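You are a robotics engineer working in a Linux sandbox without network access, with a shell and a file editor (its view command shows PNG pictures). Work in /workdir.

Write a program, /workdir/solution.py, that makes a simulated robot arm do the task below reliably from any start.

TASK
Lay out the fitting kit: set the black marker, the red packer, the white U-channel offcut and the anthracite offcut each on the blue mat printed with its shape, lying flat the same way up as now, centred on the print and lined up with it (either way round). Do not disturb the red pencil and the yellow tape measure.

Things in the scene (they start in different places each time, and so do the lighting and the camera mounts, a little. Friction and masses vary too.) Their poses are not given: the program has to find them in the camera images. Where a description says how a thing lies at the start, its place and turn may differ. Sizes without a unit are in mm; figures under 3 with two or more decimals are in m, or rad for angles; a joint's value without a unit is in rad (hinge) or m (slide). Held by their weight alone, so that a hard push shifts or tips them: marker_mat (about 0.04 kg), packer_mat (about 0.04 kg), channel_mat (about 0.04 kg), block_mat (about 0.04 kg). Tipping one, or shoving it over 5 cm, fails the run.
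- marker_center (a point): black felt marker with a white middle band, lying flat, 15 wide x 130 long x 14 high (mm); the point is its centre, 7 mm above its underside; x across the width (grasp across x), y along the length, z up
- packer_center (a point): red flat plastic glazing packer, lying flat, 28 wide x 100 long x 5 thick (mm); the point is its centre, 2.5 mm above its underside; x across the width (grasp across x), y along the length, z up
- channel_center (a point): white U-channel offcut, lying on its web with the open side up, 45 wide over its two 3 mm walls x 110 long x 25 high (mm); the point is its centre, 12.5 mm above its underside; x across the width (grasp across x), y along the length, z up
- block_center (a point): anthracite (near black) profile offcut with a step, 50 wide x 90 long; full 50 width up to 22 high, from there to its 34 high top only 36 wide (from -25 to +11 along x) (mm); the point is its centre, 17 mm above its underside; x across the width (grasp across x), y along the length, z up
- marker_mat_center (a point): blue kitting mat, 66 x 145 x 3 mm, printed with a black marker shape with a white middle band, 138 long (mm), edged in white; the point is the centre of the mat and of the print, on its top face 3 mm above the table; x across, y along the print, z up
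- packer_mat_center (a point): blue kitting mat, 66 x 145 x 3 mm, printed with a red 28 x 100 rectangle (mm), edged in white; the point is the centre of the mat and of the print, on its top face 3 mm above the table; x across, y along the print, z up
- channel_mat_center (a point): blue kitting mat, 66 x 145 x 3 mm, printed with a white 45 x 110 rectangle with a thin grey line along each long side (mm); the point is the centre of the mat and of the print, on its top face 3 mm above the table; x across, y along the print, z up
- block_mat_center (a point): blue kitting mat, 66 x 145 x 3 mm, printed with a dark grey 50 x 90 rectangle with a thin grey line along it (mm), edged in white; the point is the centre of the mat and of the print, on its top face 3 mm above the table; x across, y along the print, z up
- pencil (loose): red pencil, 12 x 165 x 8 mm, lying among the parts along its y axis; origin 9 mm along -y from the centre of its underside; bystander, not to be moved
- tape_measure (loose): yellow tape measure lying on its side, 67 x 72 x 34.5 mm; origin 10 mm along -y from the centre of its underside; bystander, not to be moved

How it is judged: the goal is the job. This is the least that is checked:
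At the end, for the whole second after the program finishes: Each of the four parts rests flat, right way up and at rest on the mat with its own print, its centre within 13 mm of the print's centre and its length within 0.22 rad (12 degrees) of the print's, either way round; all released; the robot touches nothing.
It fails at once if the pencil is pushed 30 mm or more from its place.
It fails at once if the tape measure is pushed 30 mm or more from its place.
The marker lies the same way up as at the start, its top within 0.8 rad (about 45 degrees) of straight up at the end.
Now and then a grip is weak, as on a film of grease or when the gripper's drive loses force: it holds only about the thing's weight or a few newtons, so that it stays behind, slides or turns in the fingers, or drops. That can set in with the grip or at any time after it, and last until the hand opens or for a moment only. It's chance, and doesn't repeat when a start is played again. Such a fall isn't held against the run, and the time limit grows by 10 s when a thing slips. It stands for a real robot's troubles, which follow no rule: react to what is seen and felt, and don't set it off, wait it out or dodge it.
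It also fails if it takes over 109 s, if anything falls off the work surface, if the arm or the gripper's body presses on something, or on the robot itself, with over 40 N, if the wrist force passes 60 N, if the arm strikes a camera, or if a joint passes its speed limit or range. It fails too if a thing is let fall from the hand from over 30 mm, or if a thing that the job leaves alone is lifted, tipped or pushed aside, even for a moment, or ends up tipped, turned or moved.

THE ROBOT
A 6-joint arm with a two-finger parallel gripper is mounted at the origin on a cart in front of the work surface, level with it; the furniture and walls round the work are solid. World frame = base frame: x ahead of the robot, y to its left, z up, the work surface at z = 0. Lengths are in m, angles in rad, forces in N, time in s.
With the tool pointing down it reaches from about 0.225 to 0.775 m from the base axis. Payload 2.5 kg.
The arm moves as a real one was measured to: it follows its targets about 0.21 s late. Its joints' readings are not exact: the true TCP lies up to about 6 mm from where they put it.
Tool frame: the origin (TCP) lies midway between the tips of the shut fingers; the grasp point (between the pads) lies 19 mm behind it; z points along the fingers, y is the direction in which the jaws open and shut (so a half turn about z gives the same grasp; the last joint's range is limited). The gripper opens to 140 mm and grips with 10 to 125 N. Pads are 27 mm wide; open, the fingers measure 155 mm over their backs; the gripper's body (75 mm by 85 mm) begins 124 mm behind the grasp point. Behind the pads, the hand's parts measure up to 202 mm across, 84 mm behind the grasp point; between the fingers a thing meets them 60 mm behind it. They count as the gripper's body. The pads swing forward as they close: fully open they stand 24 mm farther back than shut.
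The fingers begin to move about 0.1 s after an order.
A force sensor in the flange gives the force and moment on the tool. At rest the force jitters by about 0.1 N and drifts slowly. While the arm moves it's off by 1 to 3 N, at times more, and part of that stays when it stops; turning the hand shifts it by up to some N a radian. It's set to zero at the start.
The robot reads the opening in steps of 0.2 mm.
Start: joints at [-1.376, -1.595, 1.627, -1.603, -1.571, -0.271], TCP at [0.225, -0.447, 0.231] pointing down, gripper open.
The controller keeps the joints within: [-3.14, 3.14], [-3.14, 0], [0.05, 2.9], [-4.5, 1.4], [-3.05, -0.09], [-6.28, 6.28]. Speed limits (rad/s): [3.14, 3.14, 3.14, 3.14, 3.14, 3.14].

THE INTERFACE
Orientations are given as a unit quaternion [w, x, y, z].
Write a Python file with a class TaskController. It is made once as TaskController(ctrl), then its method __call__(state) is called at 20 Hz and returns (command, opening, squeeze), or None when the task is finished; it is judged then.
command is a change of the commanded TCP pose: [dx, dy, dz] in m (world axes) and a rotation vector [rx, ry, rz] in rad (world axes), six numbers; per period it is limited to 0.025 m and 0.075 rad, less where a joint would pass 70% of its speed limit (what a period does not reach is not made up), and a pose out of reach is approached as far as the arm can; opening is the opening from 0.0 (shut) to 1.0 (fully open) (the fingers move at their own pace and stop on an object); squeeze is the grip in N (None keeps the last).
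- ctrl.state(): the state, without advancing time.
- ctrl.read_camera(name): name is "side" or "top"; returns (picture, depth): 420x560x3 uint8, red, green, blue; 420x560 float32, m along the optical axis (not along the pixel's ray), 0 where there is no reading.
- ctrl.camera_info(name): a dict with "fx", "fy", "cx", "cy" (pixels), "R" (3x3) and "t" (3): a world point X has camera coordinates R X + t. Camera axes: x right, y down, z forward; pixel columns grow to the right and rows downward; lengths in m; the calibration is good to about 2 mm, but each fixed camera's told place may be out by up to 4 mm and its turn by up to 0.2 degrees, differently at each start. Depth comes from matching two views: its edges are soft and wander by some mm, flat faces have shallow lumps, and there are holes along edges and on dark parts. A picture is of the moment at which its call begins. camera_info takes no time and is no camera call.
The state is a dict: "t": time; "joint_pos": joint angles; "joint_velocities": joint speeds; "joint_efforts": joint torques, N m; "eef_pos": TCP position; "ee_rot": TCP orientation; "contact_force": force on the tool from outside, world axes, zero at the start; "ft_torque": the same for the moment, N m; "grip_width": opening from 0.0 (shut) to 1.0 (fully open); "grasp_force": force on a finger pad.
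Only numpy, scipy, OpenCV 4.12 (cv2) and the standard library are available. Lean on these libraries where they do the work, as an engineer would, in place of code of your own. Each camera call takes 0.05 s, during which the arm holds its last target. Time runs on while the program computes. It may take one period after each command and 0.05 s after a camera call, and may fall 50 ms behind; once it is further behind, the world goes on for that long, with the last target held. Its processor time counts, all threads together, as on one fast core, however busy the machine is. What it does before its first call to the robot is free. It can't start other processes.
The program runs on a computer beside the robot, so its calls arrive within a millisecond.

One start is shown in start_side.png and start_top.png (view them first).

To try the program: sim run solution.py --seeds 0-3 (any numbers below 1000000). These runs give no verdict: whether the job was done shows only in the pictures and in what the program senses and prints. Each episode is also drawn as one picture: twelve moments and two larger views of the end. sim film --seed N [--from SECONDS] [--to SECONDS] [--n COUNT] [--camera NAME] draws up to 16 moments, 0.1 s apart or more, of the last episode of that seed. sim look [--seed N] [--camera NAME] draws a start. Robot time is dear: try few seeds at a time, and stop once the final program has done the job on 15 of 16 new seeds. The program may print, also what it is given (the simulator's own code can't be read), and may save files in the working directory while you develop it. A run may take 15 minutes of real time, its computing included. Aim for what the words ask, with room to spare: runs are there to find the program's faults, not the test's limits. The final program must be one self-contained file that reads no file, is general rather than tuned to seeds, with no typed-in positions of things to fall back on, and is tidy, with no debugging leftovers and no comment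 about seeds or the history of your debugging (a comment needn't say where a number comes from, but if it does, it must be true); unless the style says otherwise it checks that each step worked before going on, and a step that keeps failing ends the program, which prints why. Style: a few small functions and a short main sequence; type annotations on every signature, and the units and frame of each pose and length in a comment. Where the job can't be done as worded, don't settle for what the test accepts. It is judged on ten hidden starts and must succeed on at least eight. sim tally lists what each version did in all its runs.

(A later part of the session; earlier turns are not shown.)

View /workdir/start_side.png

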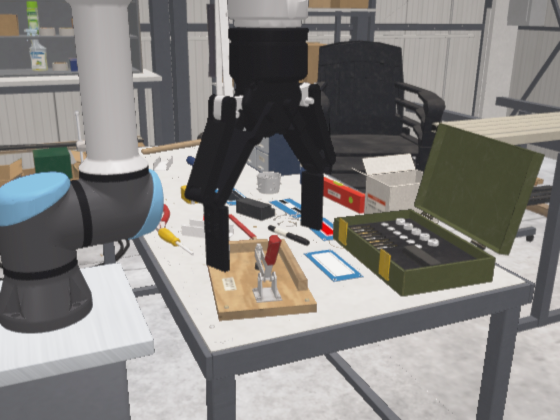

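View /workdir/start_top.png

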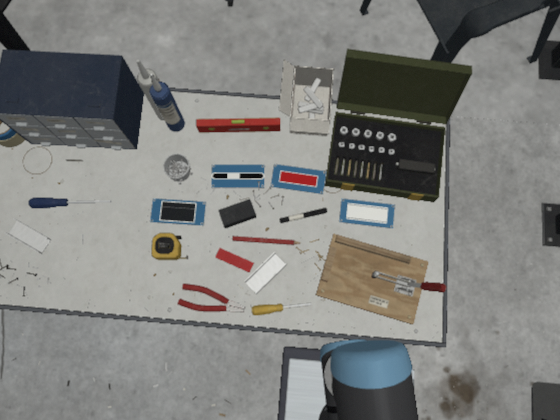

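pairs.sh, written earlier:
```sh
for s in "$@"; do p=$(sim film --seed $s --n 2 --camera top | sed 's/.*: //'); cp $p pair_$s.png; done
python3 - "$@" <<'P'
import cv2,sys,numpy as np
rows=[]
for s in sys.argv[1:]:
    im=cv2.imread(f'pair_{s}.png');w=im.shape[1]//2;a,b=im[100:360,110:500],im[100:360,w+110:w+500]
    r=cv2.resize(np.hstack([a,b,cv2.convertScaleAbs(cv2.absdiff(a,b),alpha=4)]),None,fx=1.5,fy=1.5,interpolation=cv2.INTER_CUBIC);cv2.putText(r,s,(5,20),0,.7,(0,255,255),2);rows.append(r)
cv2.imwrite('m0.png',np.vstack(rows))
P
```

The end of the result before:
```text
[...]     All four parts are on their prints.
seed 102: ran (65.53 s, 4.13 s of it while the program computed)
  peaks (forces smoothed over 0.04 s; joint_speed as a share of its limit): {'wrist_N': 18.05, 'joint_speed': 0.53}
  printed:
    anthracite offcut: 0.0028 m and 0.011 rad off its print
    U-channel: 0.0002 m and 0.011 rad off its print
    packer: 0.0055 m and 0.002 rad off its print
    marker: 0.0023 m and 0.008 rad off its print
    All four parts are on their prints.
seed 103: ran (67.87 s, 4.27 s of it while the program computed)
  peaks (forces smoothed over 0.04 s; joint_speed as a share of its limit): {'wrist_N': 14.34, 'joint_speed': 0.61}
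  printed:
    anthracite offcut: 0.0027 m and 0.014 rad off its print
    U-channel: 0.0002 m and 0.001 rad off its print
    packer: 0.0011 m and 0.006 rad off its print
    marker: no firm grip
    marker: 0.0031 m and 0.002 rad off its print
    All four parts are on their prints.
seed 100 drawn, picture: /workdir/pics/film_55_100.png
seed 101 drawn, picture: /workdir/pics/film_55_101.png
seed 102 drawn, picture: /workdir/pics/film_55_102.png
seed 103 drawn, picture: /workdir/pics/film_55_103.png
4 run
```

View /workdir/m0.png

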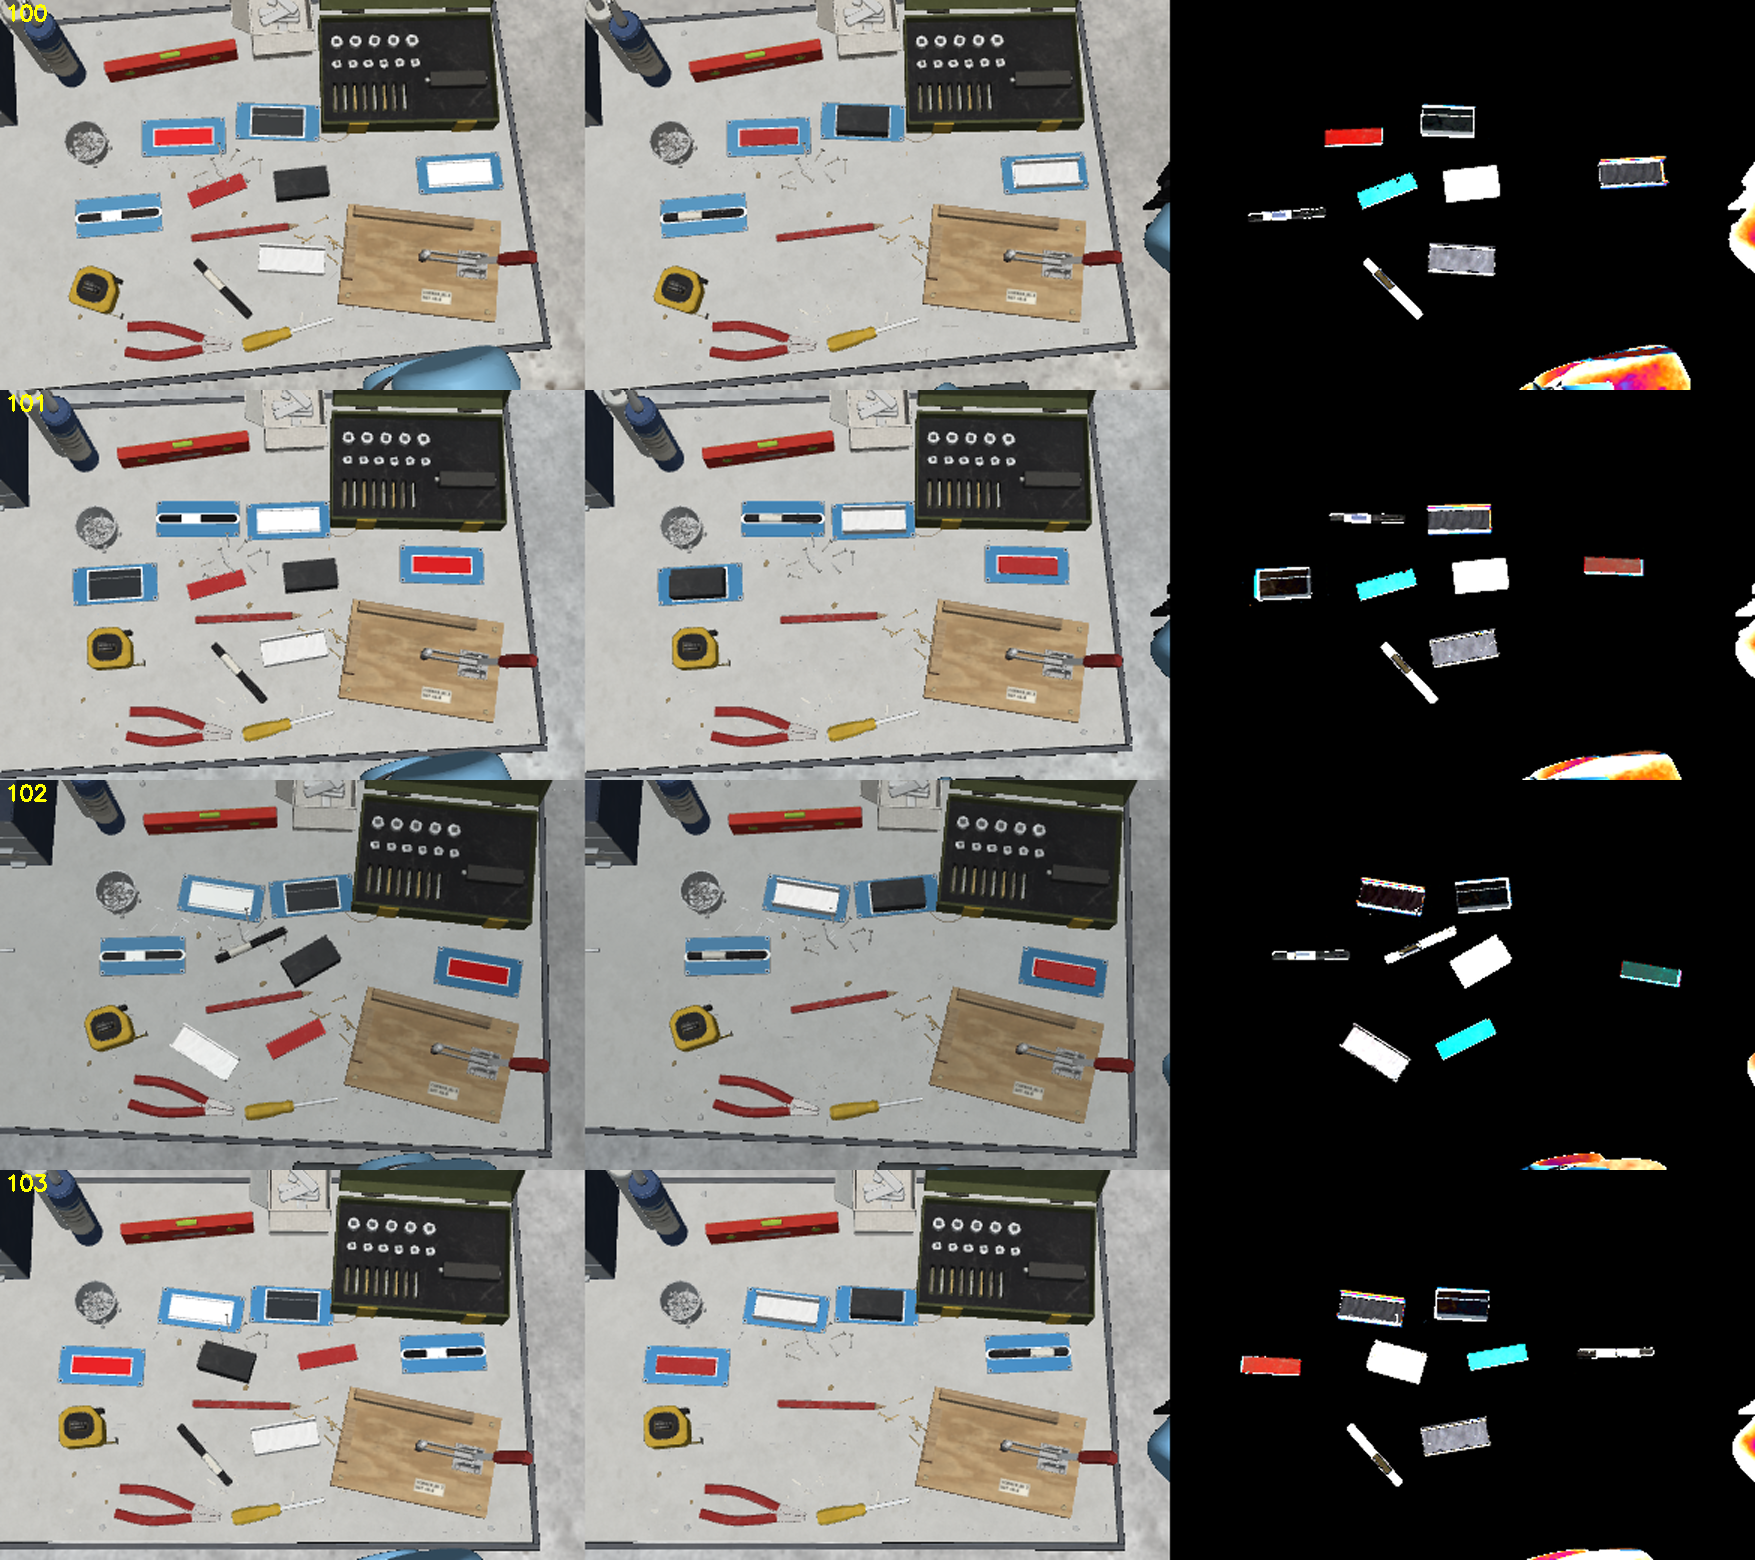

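```bash
cd /workdir; sim run solution.py --seeds 104-107; bash pairs.sh 104 105 106 107
```

View /workdir/m0.png

```text
seed 104: ran (64.53 s, 4.03 s of it while the program computed)
  peaks (forces smoothed over 0.04 s; joint_speed as a share of its limit): {'wrist_N': 15.22, 'joint_speed': 0.44}
  printed:
    anthracite offcut: 0.0017 m and 0.004 rad off its print
    U-channel: 0.0033 m and 0.001 rad off its print
    packer: 0.0007 m and 0.011 rad off its print
    marker: 0.0015 m and 0.014 rad off its print
    All four parts are on their prints.
seed 105: ran (68.38 s, 4.08 s of it while the program computed)
  peaks (forces smoothed over 0.04 s; joint_speed as a share of its limit): {'wrist_N': 19.1, 'joint_speed': 0.43}
  printed:
    anthracite offcut: 0.0029 m and 0.014 rad off its print
    U-channel: 0.0016 m and 0.005 rad off its print
    packer: 0.0005 m and 0.010 rad off its print
    marker: 0.0012 m and 0.006 rad off its print
    All four parts are on their prints.
seed 106: ran (65.23 s, 4.08 s of it while the program computed)
  peaks (forces smoothed over 0.04 s; joint_speed as a share of its limit): {'wrist_N': 14.24, 'joint_speed': 0.43}
  printed:
    anthracite offcut: 0.0025 m and 0.006 rad off its print
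    U-channel: 0.0003 m and 0.012 rad off its print
    packer: 0.0011 m and 0.011 rad off its print
    marker: 0.0017 m and 0.001 rad off its print
    All four parts are on their prints.
seed 107: ran (67.78 s, 4.13 s of it while the program computed)
  peaks (forces smoothed over 0.04 s; joint_speed as a share of its limit): {'wrist_N': 15.25, 'joint_speed': 0.39}
  printed:
    anthracite offcut: 0.0017 m and 0.008 rad off its print
    U-channel: 0.0026 m and 0.021 rad off its print
    packer: 0.0009 m and 0.001 rad off its print
    marker: 0.0006 m and 0.001 rad off its print
    All four parts are on their prints.
seed 104 drawn, picture: /workdir/pics/film_59_104.png
seed 105 drawn, picture: /workdir/pics/film_59_105.png
seed 106 drawn, picture: /workdir/pics/film_59_106.png
seed 107 drawn, picture: /workdir/pics/film_59_107.png
4 run
```

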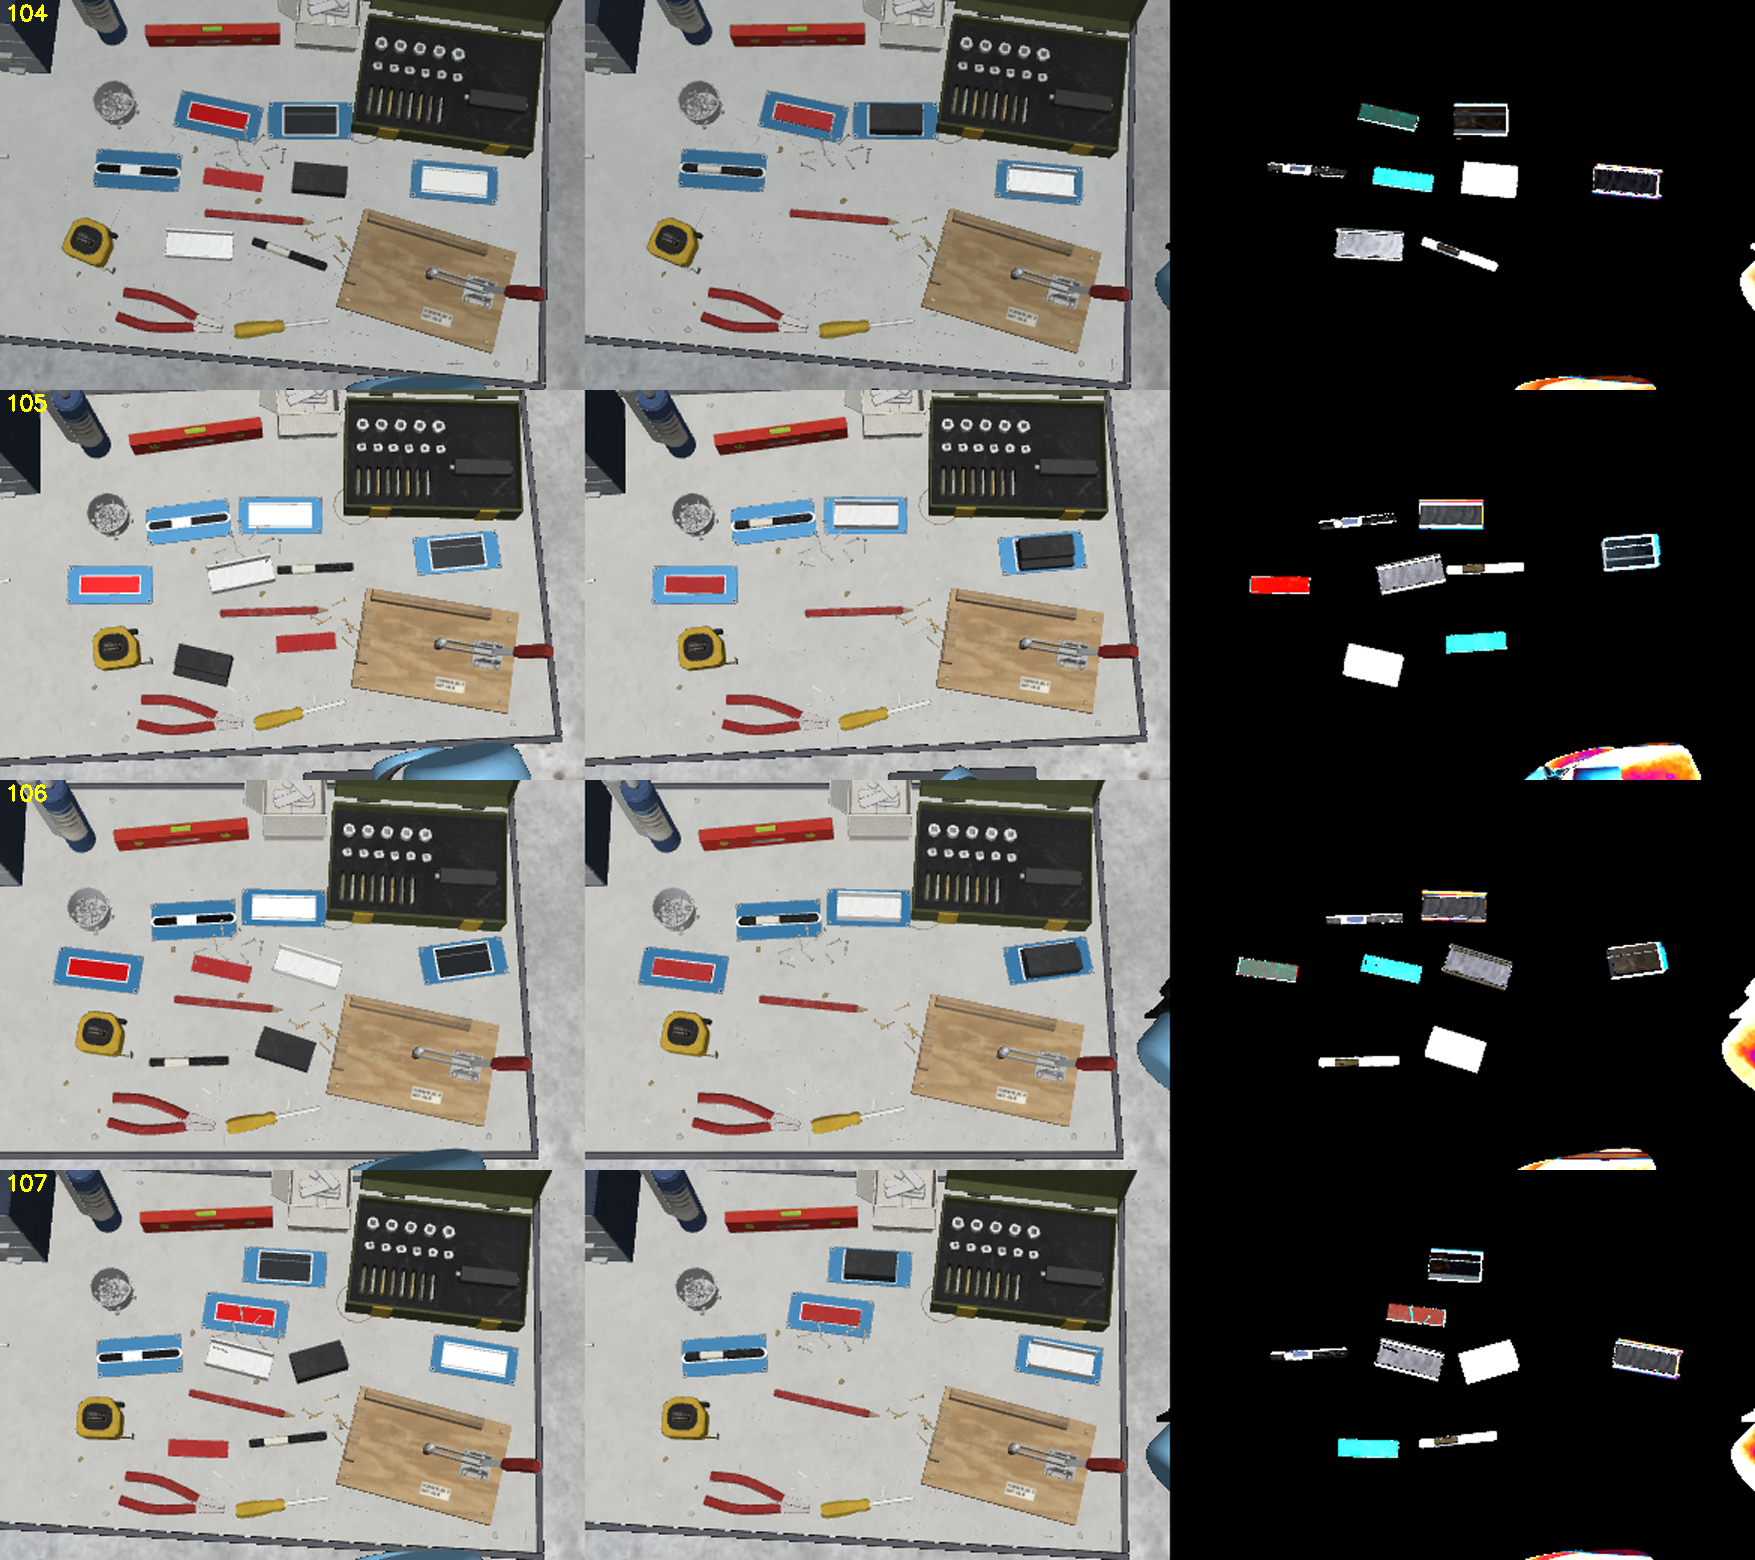

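```bash
cd /workdir; sim run solution.py --seeds 108-111; bash pairs.sh 108 109 110 111
```

View /workdir/m0.png

```text
seed 108: ran (67.79 s, 3.99 s of it while the program computed)
  peaks (forces smoothed over 0.04 s; joint_speed as a share of its limit): {'wrist_N': 13.81, 'joint_speed': 0.4}
  printed:
    anthracite offcut: 0.0027 m and 0.013 rad off its print
    U-channel: 0.0017 m and 0.002 rad off its print
    packer: 0.0010 m and 0.011 rad off its print
    marker: 0.0039 m and 0.003 rad off its print
    All four parts are on their prints.
seed 109: ran (74.51 s, 4.46 s of it while the program computed)
  peaks (forces smoothed over 0.04 s; joint_speed as a share of its limit): {'wrist_N': 20.12, 'joint_speed': 0.45}
  printed:
    anthracite offcut: 0.0015 m and 0.007 rad off its print
    U-channel: 0.0029 m and 0.005 rad off its print
    packer: slid in the fingers
    packer: 0.0022 m and 0.005 rad off its print
    marker: dropped
    marker: 0.2177 m and 0.183 rad off its print
    marker: 0.0013 m and 0.001 rad off its print
    All four parts are on their prints.
seed 110: ran (67.52 s, 4.02 s of it while the program computed)
  peaks (forces smoothed over 0.04 s; joint_speed as a share of its limit): {'wrist_N': 19.4, 'joint_speed': 0.39}
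  printed:
    anthracite offcut: 0.0024 m and 0.012 rad off its print
    U-channel: 0.0039 m and 0.004 rad off its print
    packer: 0.0012 m and 0.016 rad off its print
    marker: no firm grip
    marker: 0.0010 m and 0.007 rad off its print
    All four parts are on their prints.
seed 111: ran (66.08 s, 3.98 s of it while the program computed)
  peaks (forces smoothed over 0.04 s; joint_speed as a share of its limit): {'wrist_N': 14.38, 'joint_speed': 0.53}
  printed:
    anthracite offcut: 0.0026 m and 0.009 rad off its print
    U-channel: 0.0009 m and 0.014 rad off its print
    packer: 0.0019 m and 0.001 rad off its print
    marker: 0.0017 m and 0.001 rad off its print
    All four parts are on their prints.
seed 108 drawn, picture: /workdir/pics/film_63_108.png
seed 109 drawn, picture: /workdir/pics/film_63_109.png
seed 110 drawn, picture: /workdir/pics/film_63_110.png
seed 111 drawn, picture: /workdir/pics/film_63_111.png
4 run
```

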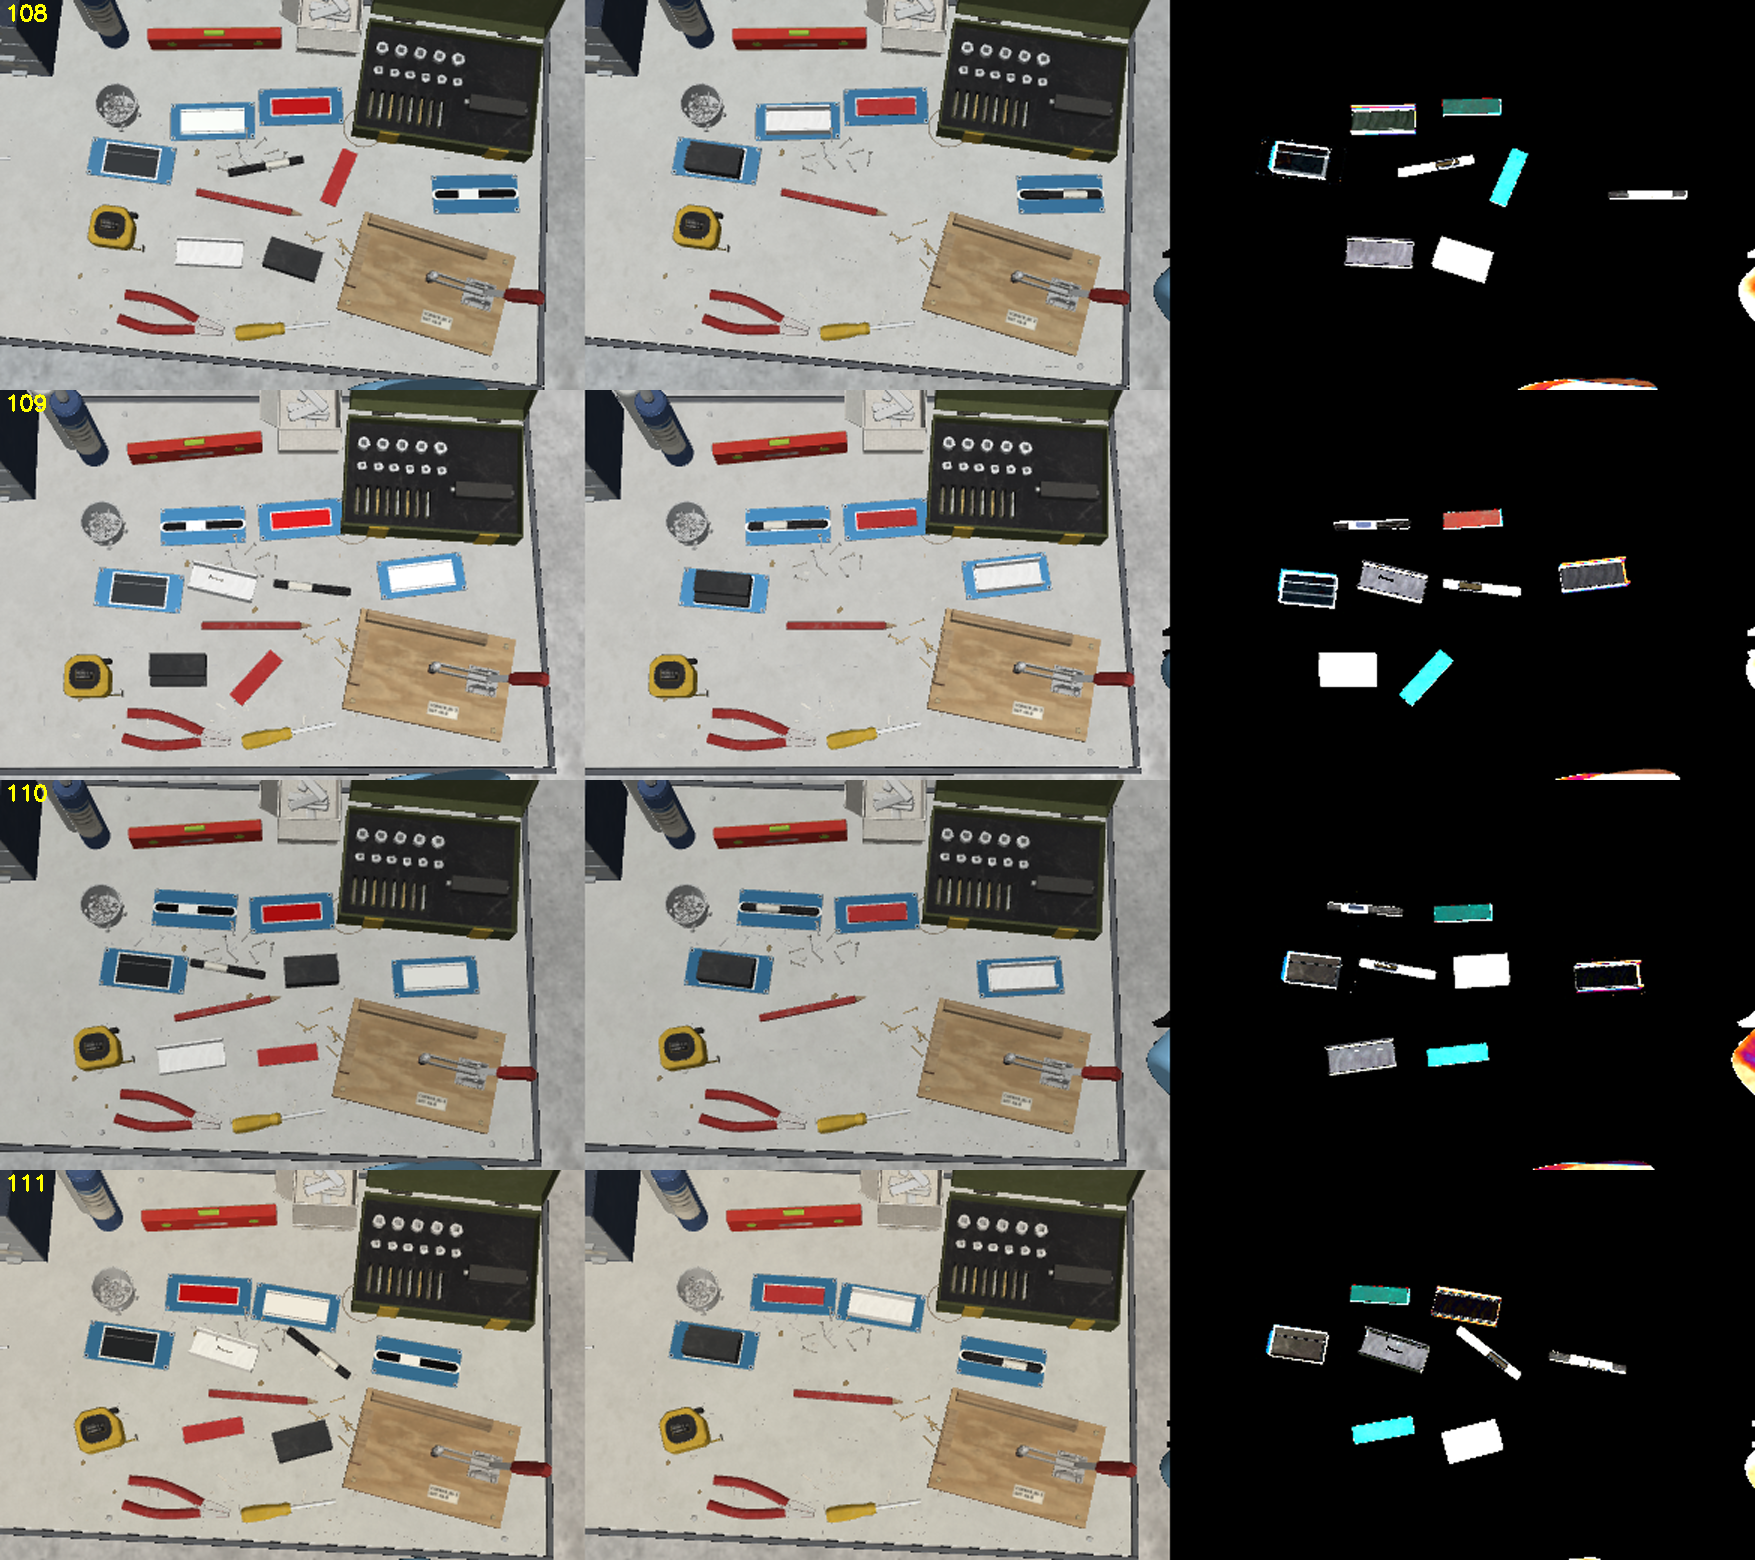

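```bash
cd /workdir; sim run solution.py --seeds 112-115; bash pairs.sh 112 113 114 115; p=$(sim film --seed 109 --from 0 --to 61 --n 2 --camera top | sed 's/.*: //'); python3 -c "
import cv2,numpy as np
im=cv2.imread('$p');w=im.shape[1]//2;a,b=im[200:260,270:370],im[200:260,w+270:w+370]
cv2.imwrite('m1.png',cv2.resize(np.hstack([a,b,cv2.absdiff(a,b)]),None,fx=5,fy=5,interpolation=cv2.INTER_NEAREST))"; sim tally | tail -15
```

View /workdir/m0.png

View /workdir/m1.png

```text
seed 112: ran (65.23 s, 4.17 s of it while the program computed)
  peaks (forces smoothed over 0.04 s; joint_speed as a share of its limit): {'wrist_N': 12.81, 'joint_speed': 0.47}
  printed:
    anthracite offcut: 0.0024 m and 0.020 rad off its print
    U-channel: 0.0006 m and 0.008 rad off its print
    packer: 0.0010 m and 0.008 rad off its print
    marker: 0.0020 m and 0.004 rad off its print
    All four parts are on their prints.
seed 113: ran (66.89 s, 4.19 s of it while the program computed)
  peaks (forces smoothed over 0.04 s; joint_speed as a share of its limit): {'wrist_N': 12.35, 'joint_speed': 0.64}
  printed:
    anthracite offcut: 0.0012 m and 0.001 rad off its print
    U-channel: 0.0028 m and 0.001 rad off its print
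    packer: 0.0053 m and 0.006 rad off its print
    marker: 0.0011 m and 0.007 rad off its print
    All four parts are on their prints.
seed 114: ran (62.99 s, 3.99 s of it while the program computed)
  peaks (forces smoothed over 0.04 s; joint_speed as a share of its limit): {'wrist_N': 18.52, 'joint_speed': 0.44}
  printed:
    anthracite offcut: 0.0021 m and 0.006 rad off its print
    U-channel: 0.0005 m and 0.006 rad off its print
    packer: 0.0014 m and 0.011 rad off its print
    marker: 0.0023 m and 0.006 rad off its print
    All four parts are on their prints.
seed 115: ran (67.47 s, 4.17 s of it while the program computed)
  peaks (forces smoothed over 0.04 s; joint_speed as a share of its limit): {'wrist_N': 14.36, 'joint_speed': 0.53}
  printed:
    anthracite offcut: 0.0021 m and 0.007 rad off its print
    U-channel: 0.0020 m and 0.018 rad off its print
    packer: no firm grip
    packer: 0.0010 m and 0.005 rad off its print
    marker: 0.0026 m and 0.001 rad off its print
    All four parts are on their prints.
seed 112 drawn, picture: /workdir/pics/film_67_112.png
seed 113 drawn, picture: /workdir/pics/film_67_113.png
seed 114 drawn, picture: /workdir/pics/film_67_114.png
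seed 115 drawn, picture: /workdir/pics/film_67_115.png
4 run
version 1, cap.py: 36 runs, on seeds 0-11,20-43; peak wrist force 0 N, highest fall 0 mm, largest shift of a thing to be left alone 0 mm
version 2, exp1.py: 1 runs, on seeds 0; peak wrist force 22 N, highest fall 0 mm, largest shift of a thing to be left alone 0 mm
version 3, dev.py: 2 runs, on seeds 2-3; peak wrist force 2 N, highest fall 0 mm, largest shift of a thing to be left alone 0 mm
version 4, dev.py: 2 runs, on seeds 2-3; peak wrist force 21 N, highest fall 0 mm, largest shift of a thing to be left alone 0 mm
version 5, dev.py: 4 runs, on seeds 8-11; peak wrist force 19 N, highest fall 0 mm, largest shift of a thing to be left alone 0 mm
version 6, inj.py: 2 runs, on seeds 22,40; peak wrist force 14 N, highest fall 41 mm, largest shift of a thing to be left alone 0 mm
version 7, dev.py: 4 runs, on seeds 10,21-23; peak wrist force 19 N, highest fall 0 mm, largest shift of a thing to be left alone 0 mm
version 8, solution.py as it stands: 16 runs, on seeds 100-115; peak wrist force 20 N, highest fall 6 mm, largest shift of a thing to be left alone 0 mm
```

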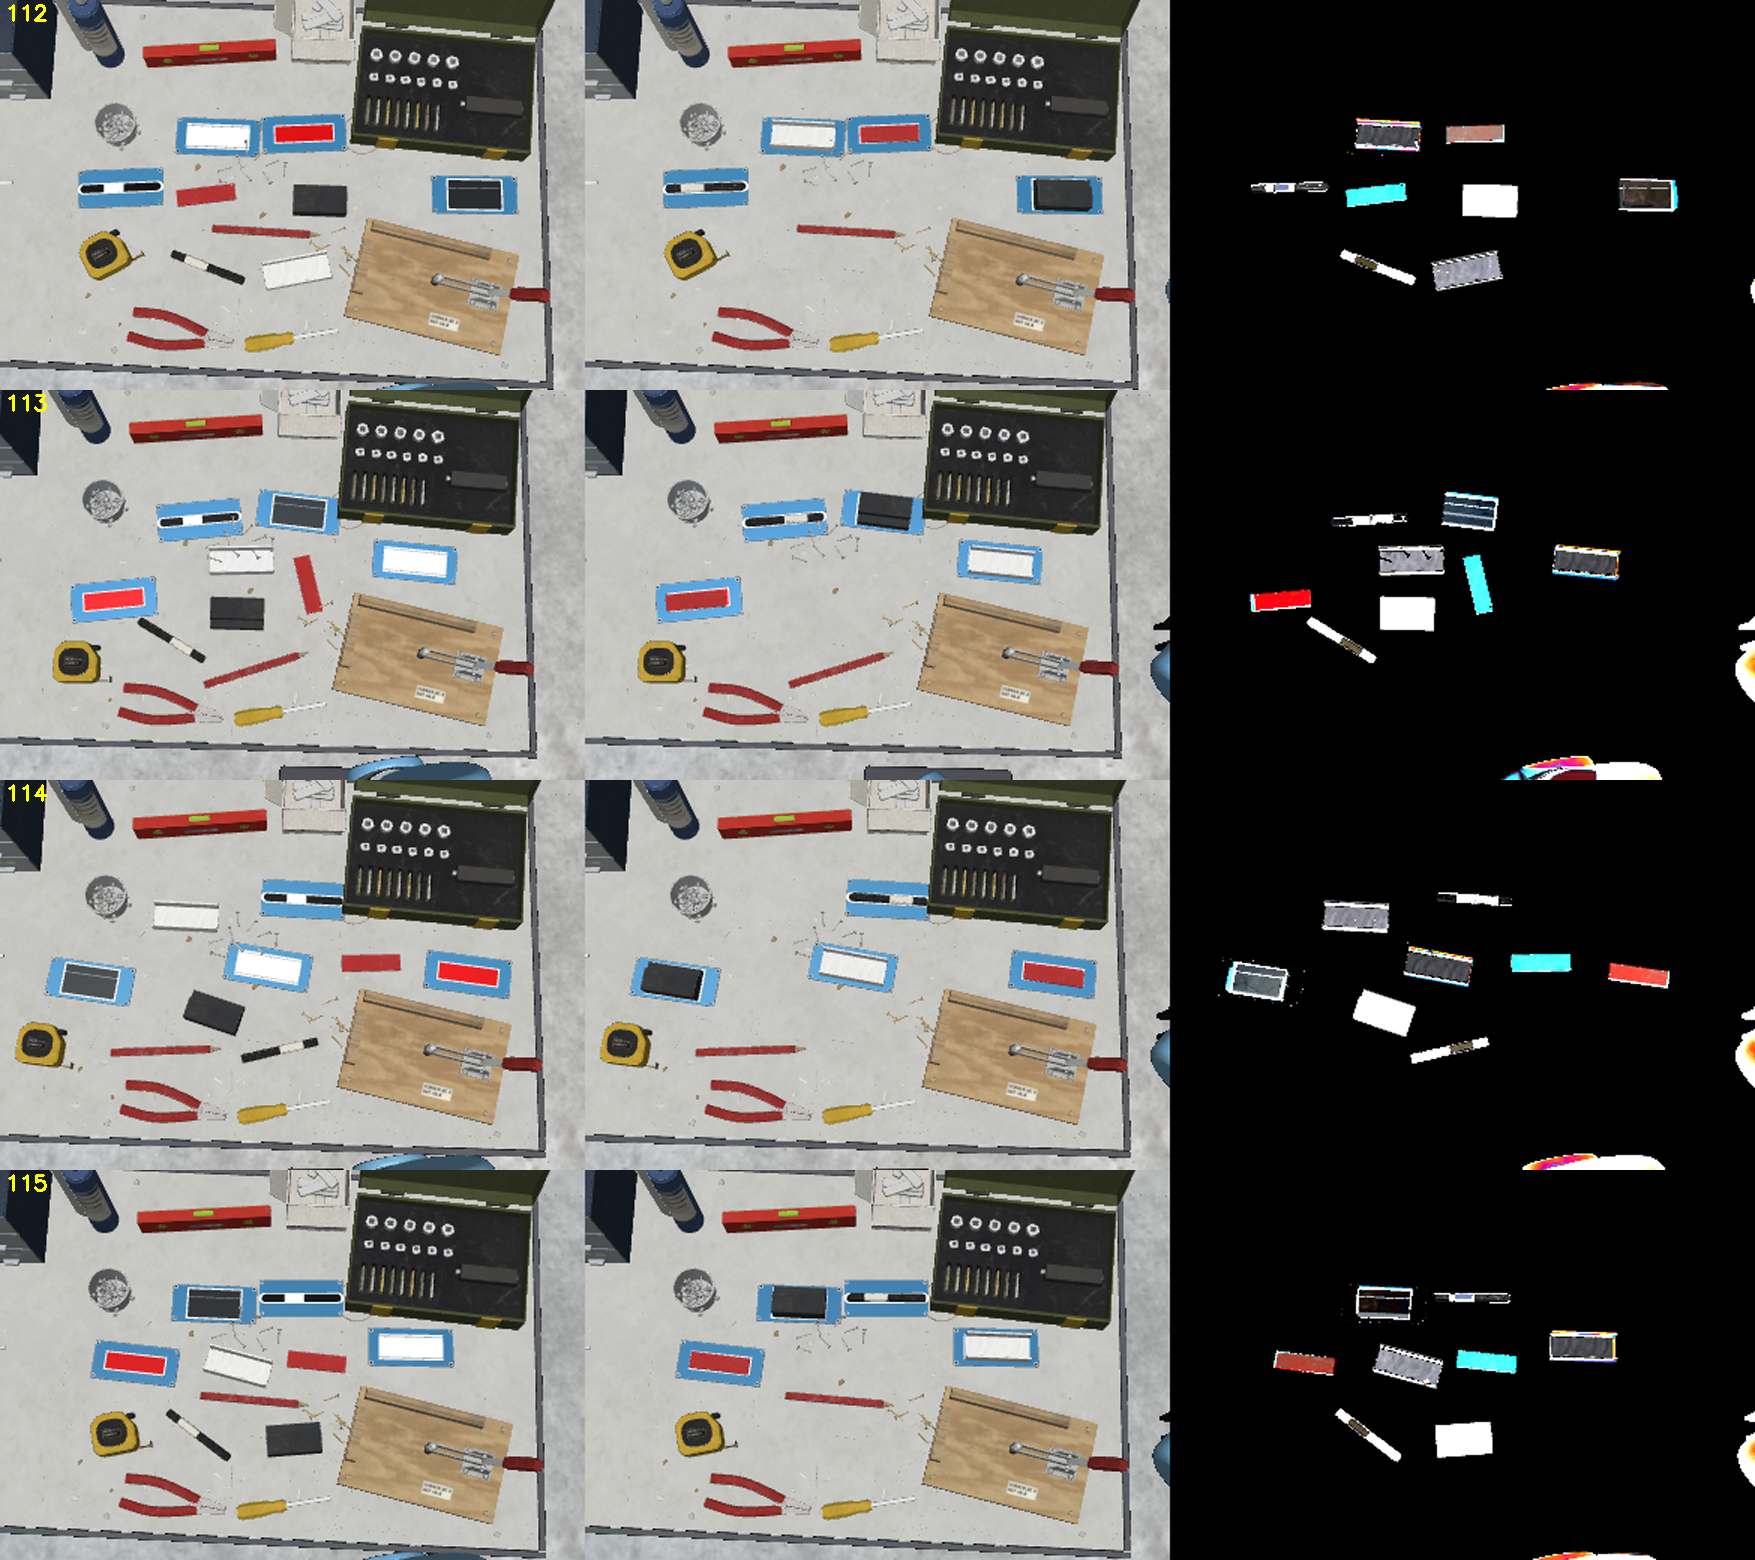

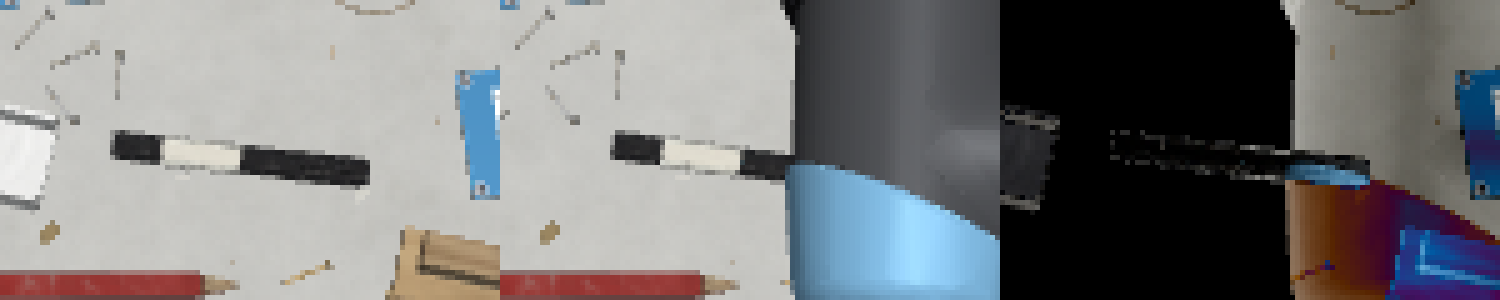

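```bash
cd /workdir; rm -rf cap.py v.py v2.py v3.py t1.py t2.py t3.py exp1.py exp1.pkl dev.py inj.py inject.py logtail.py pl.py ends.py seq.py pairs.sh pair_*.png m0.png m1.png data logs __pycache__; grep -niE 'dbg|seed|open\(' solution.py; wc -l solution.py; ls; sim tally | tail -1
```

```text
627 solution.py
pics
solution.py
start_side.png
start_top.png
version 8, solution.py as it stands: 16 runs, on seeds 100-115; peak wrist force 20 N, highest fall 6 mm, largest shift of a thing to be left alone 0 mm
```

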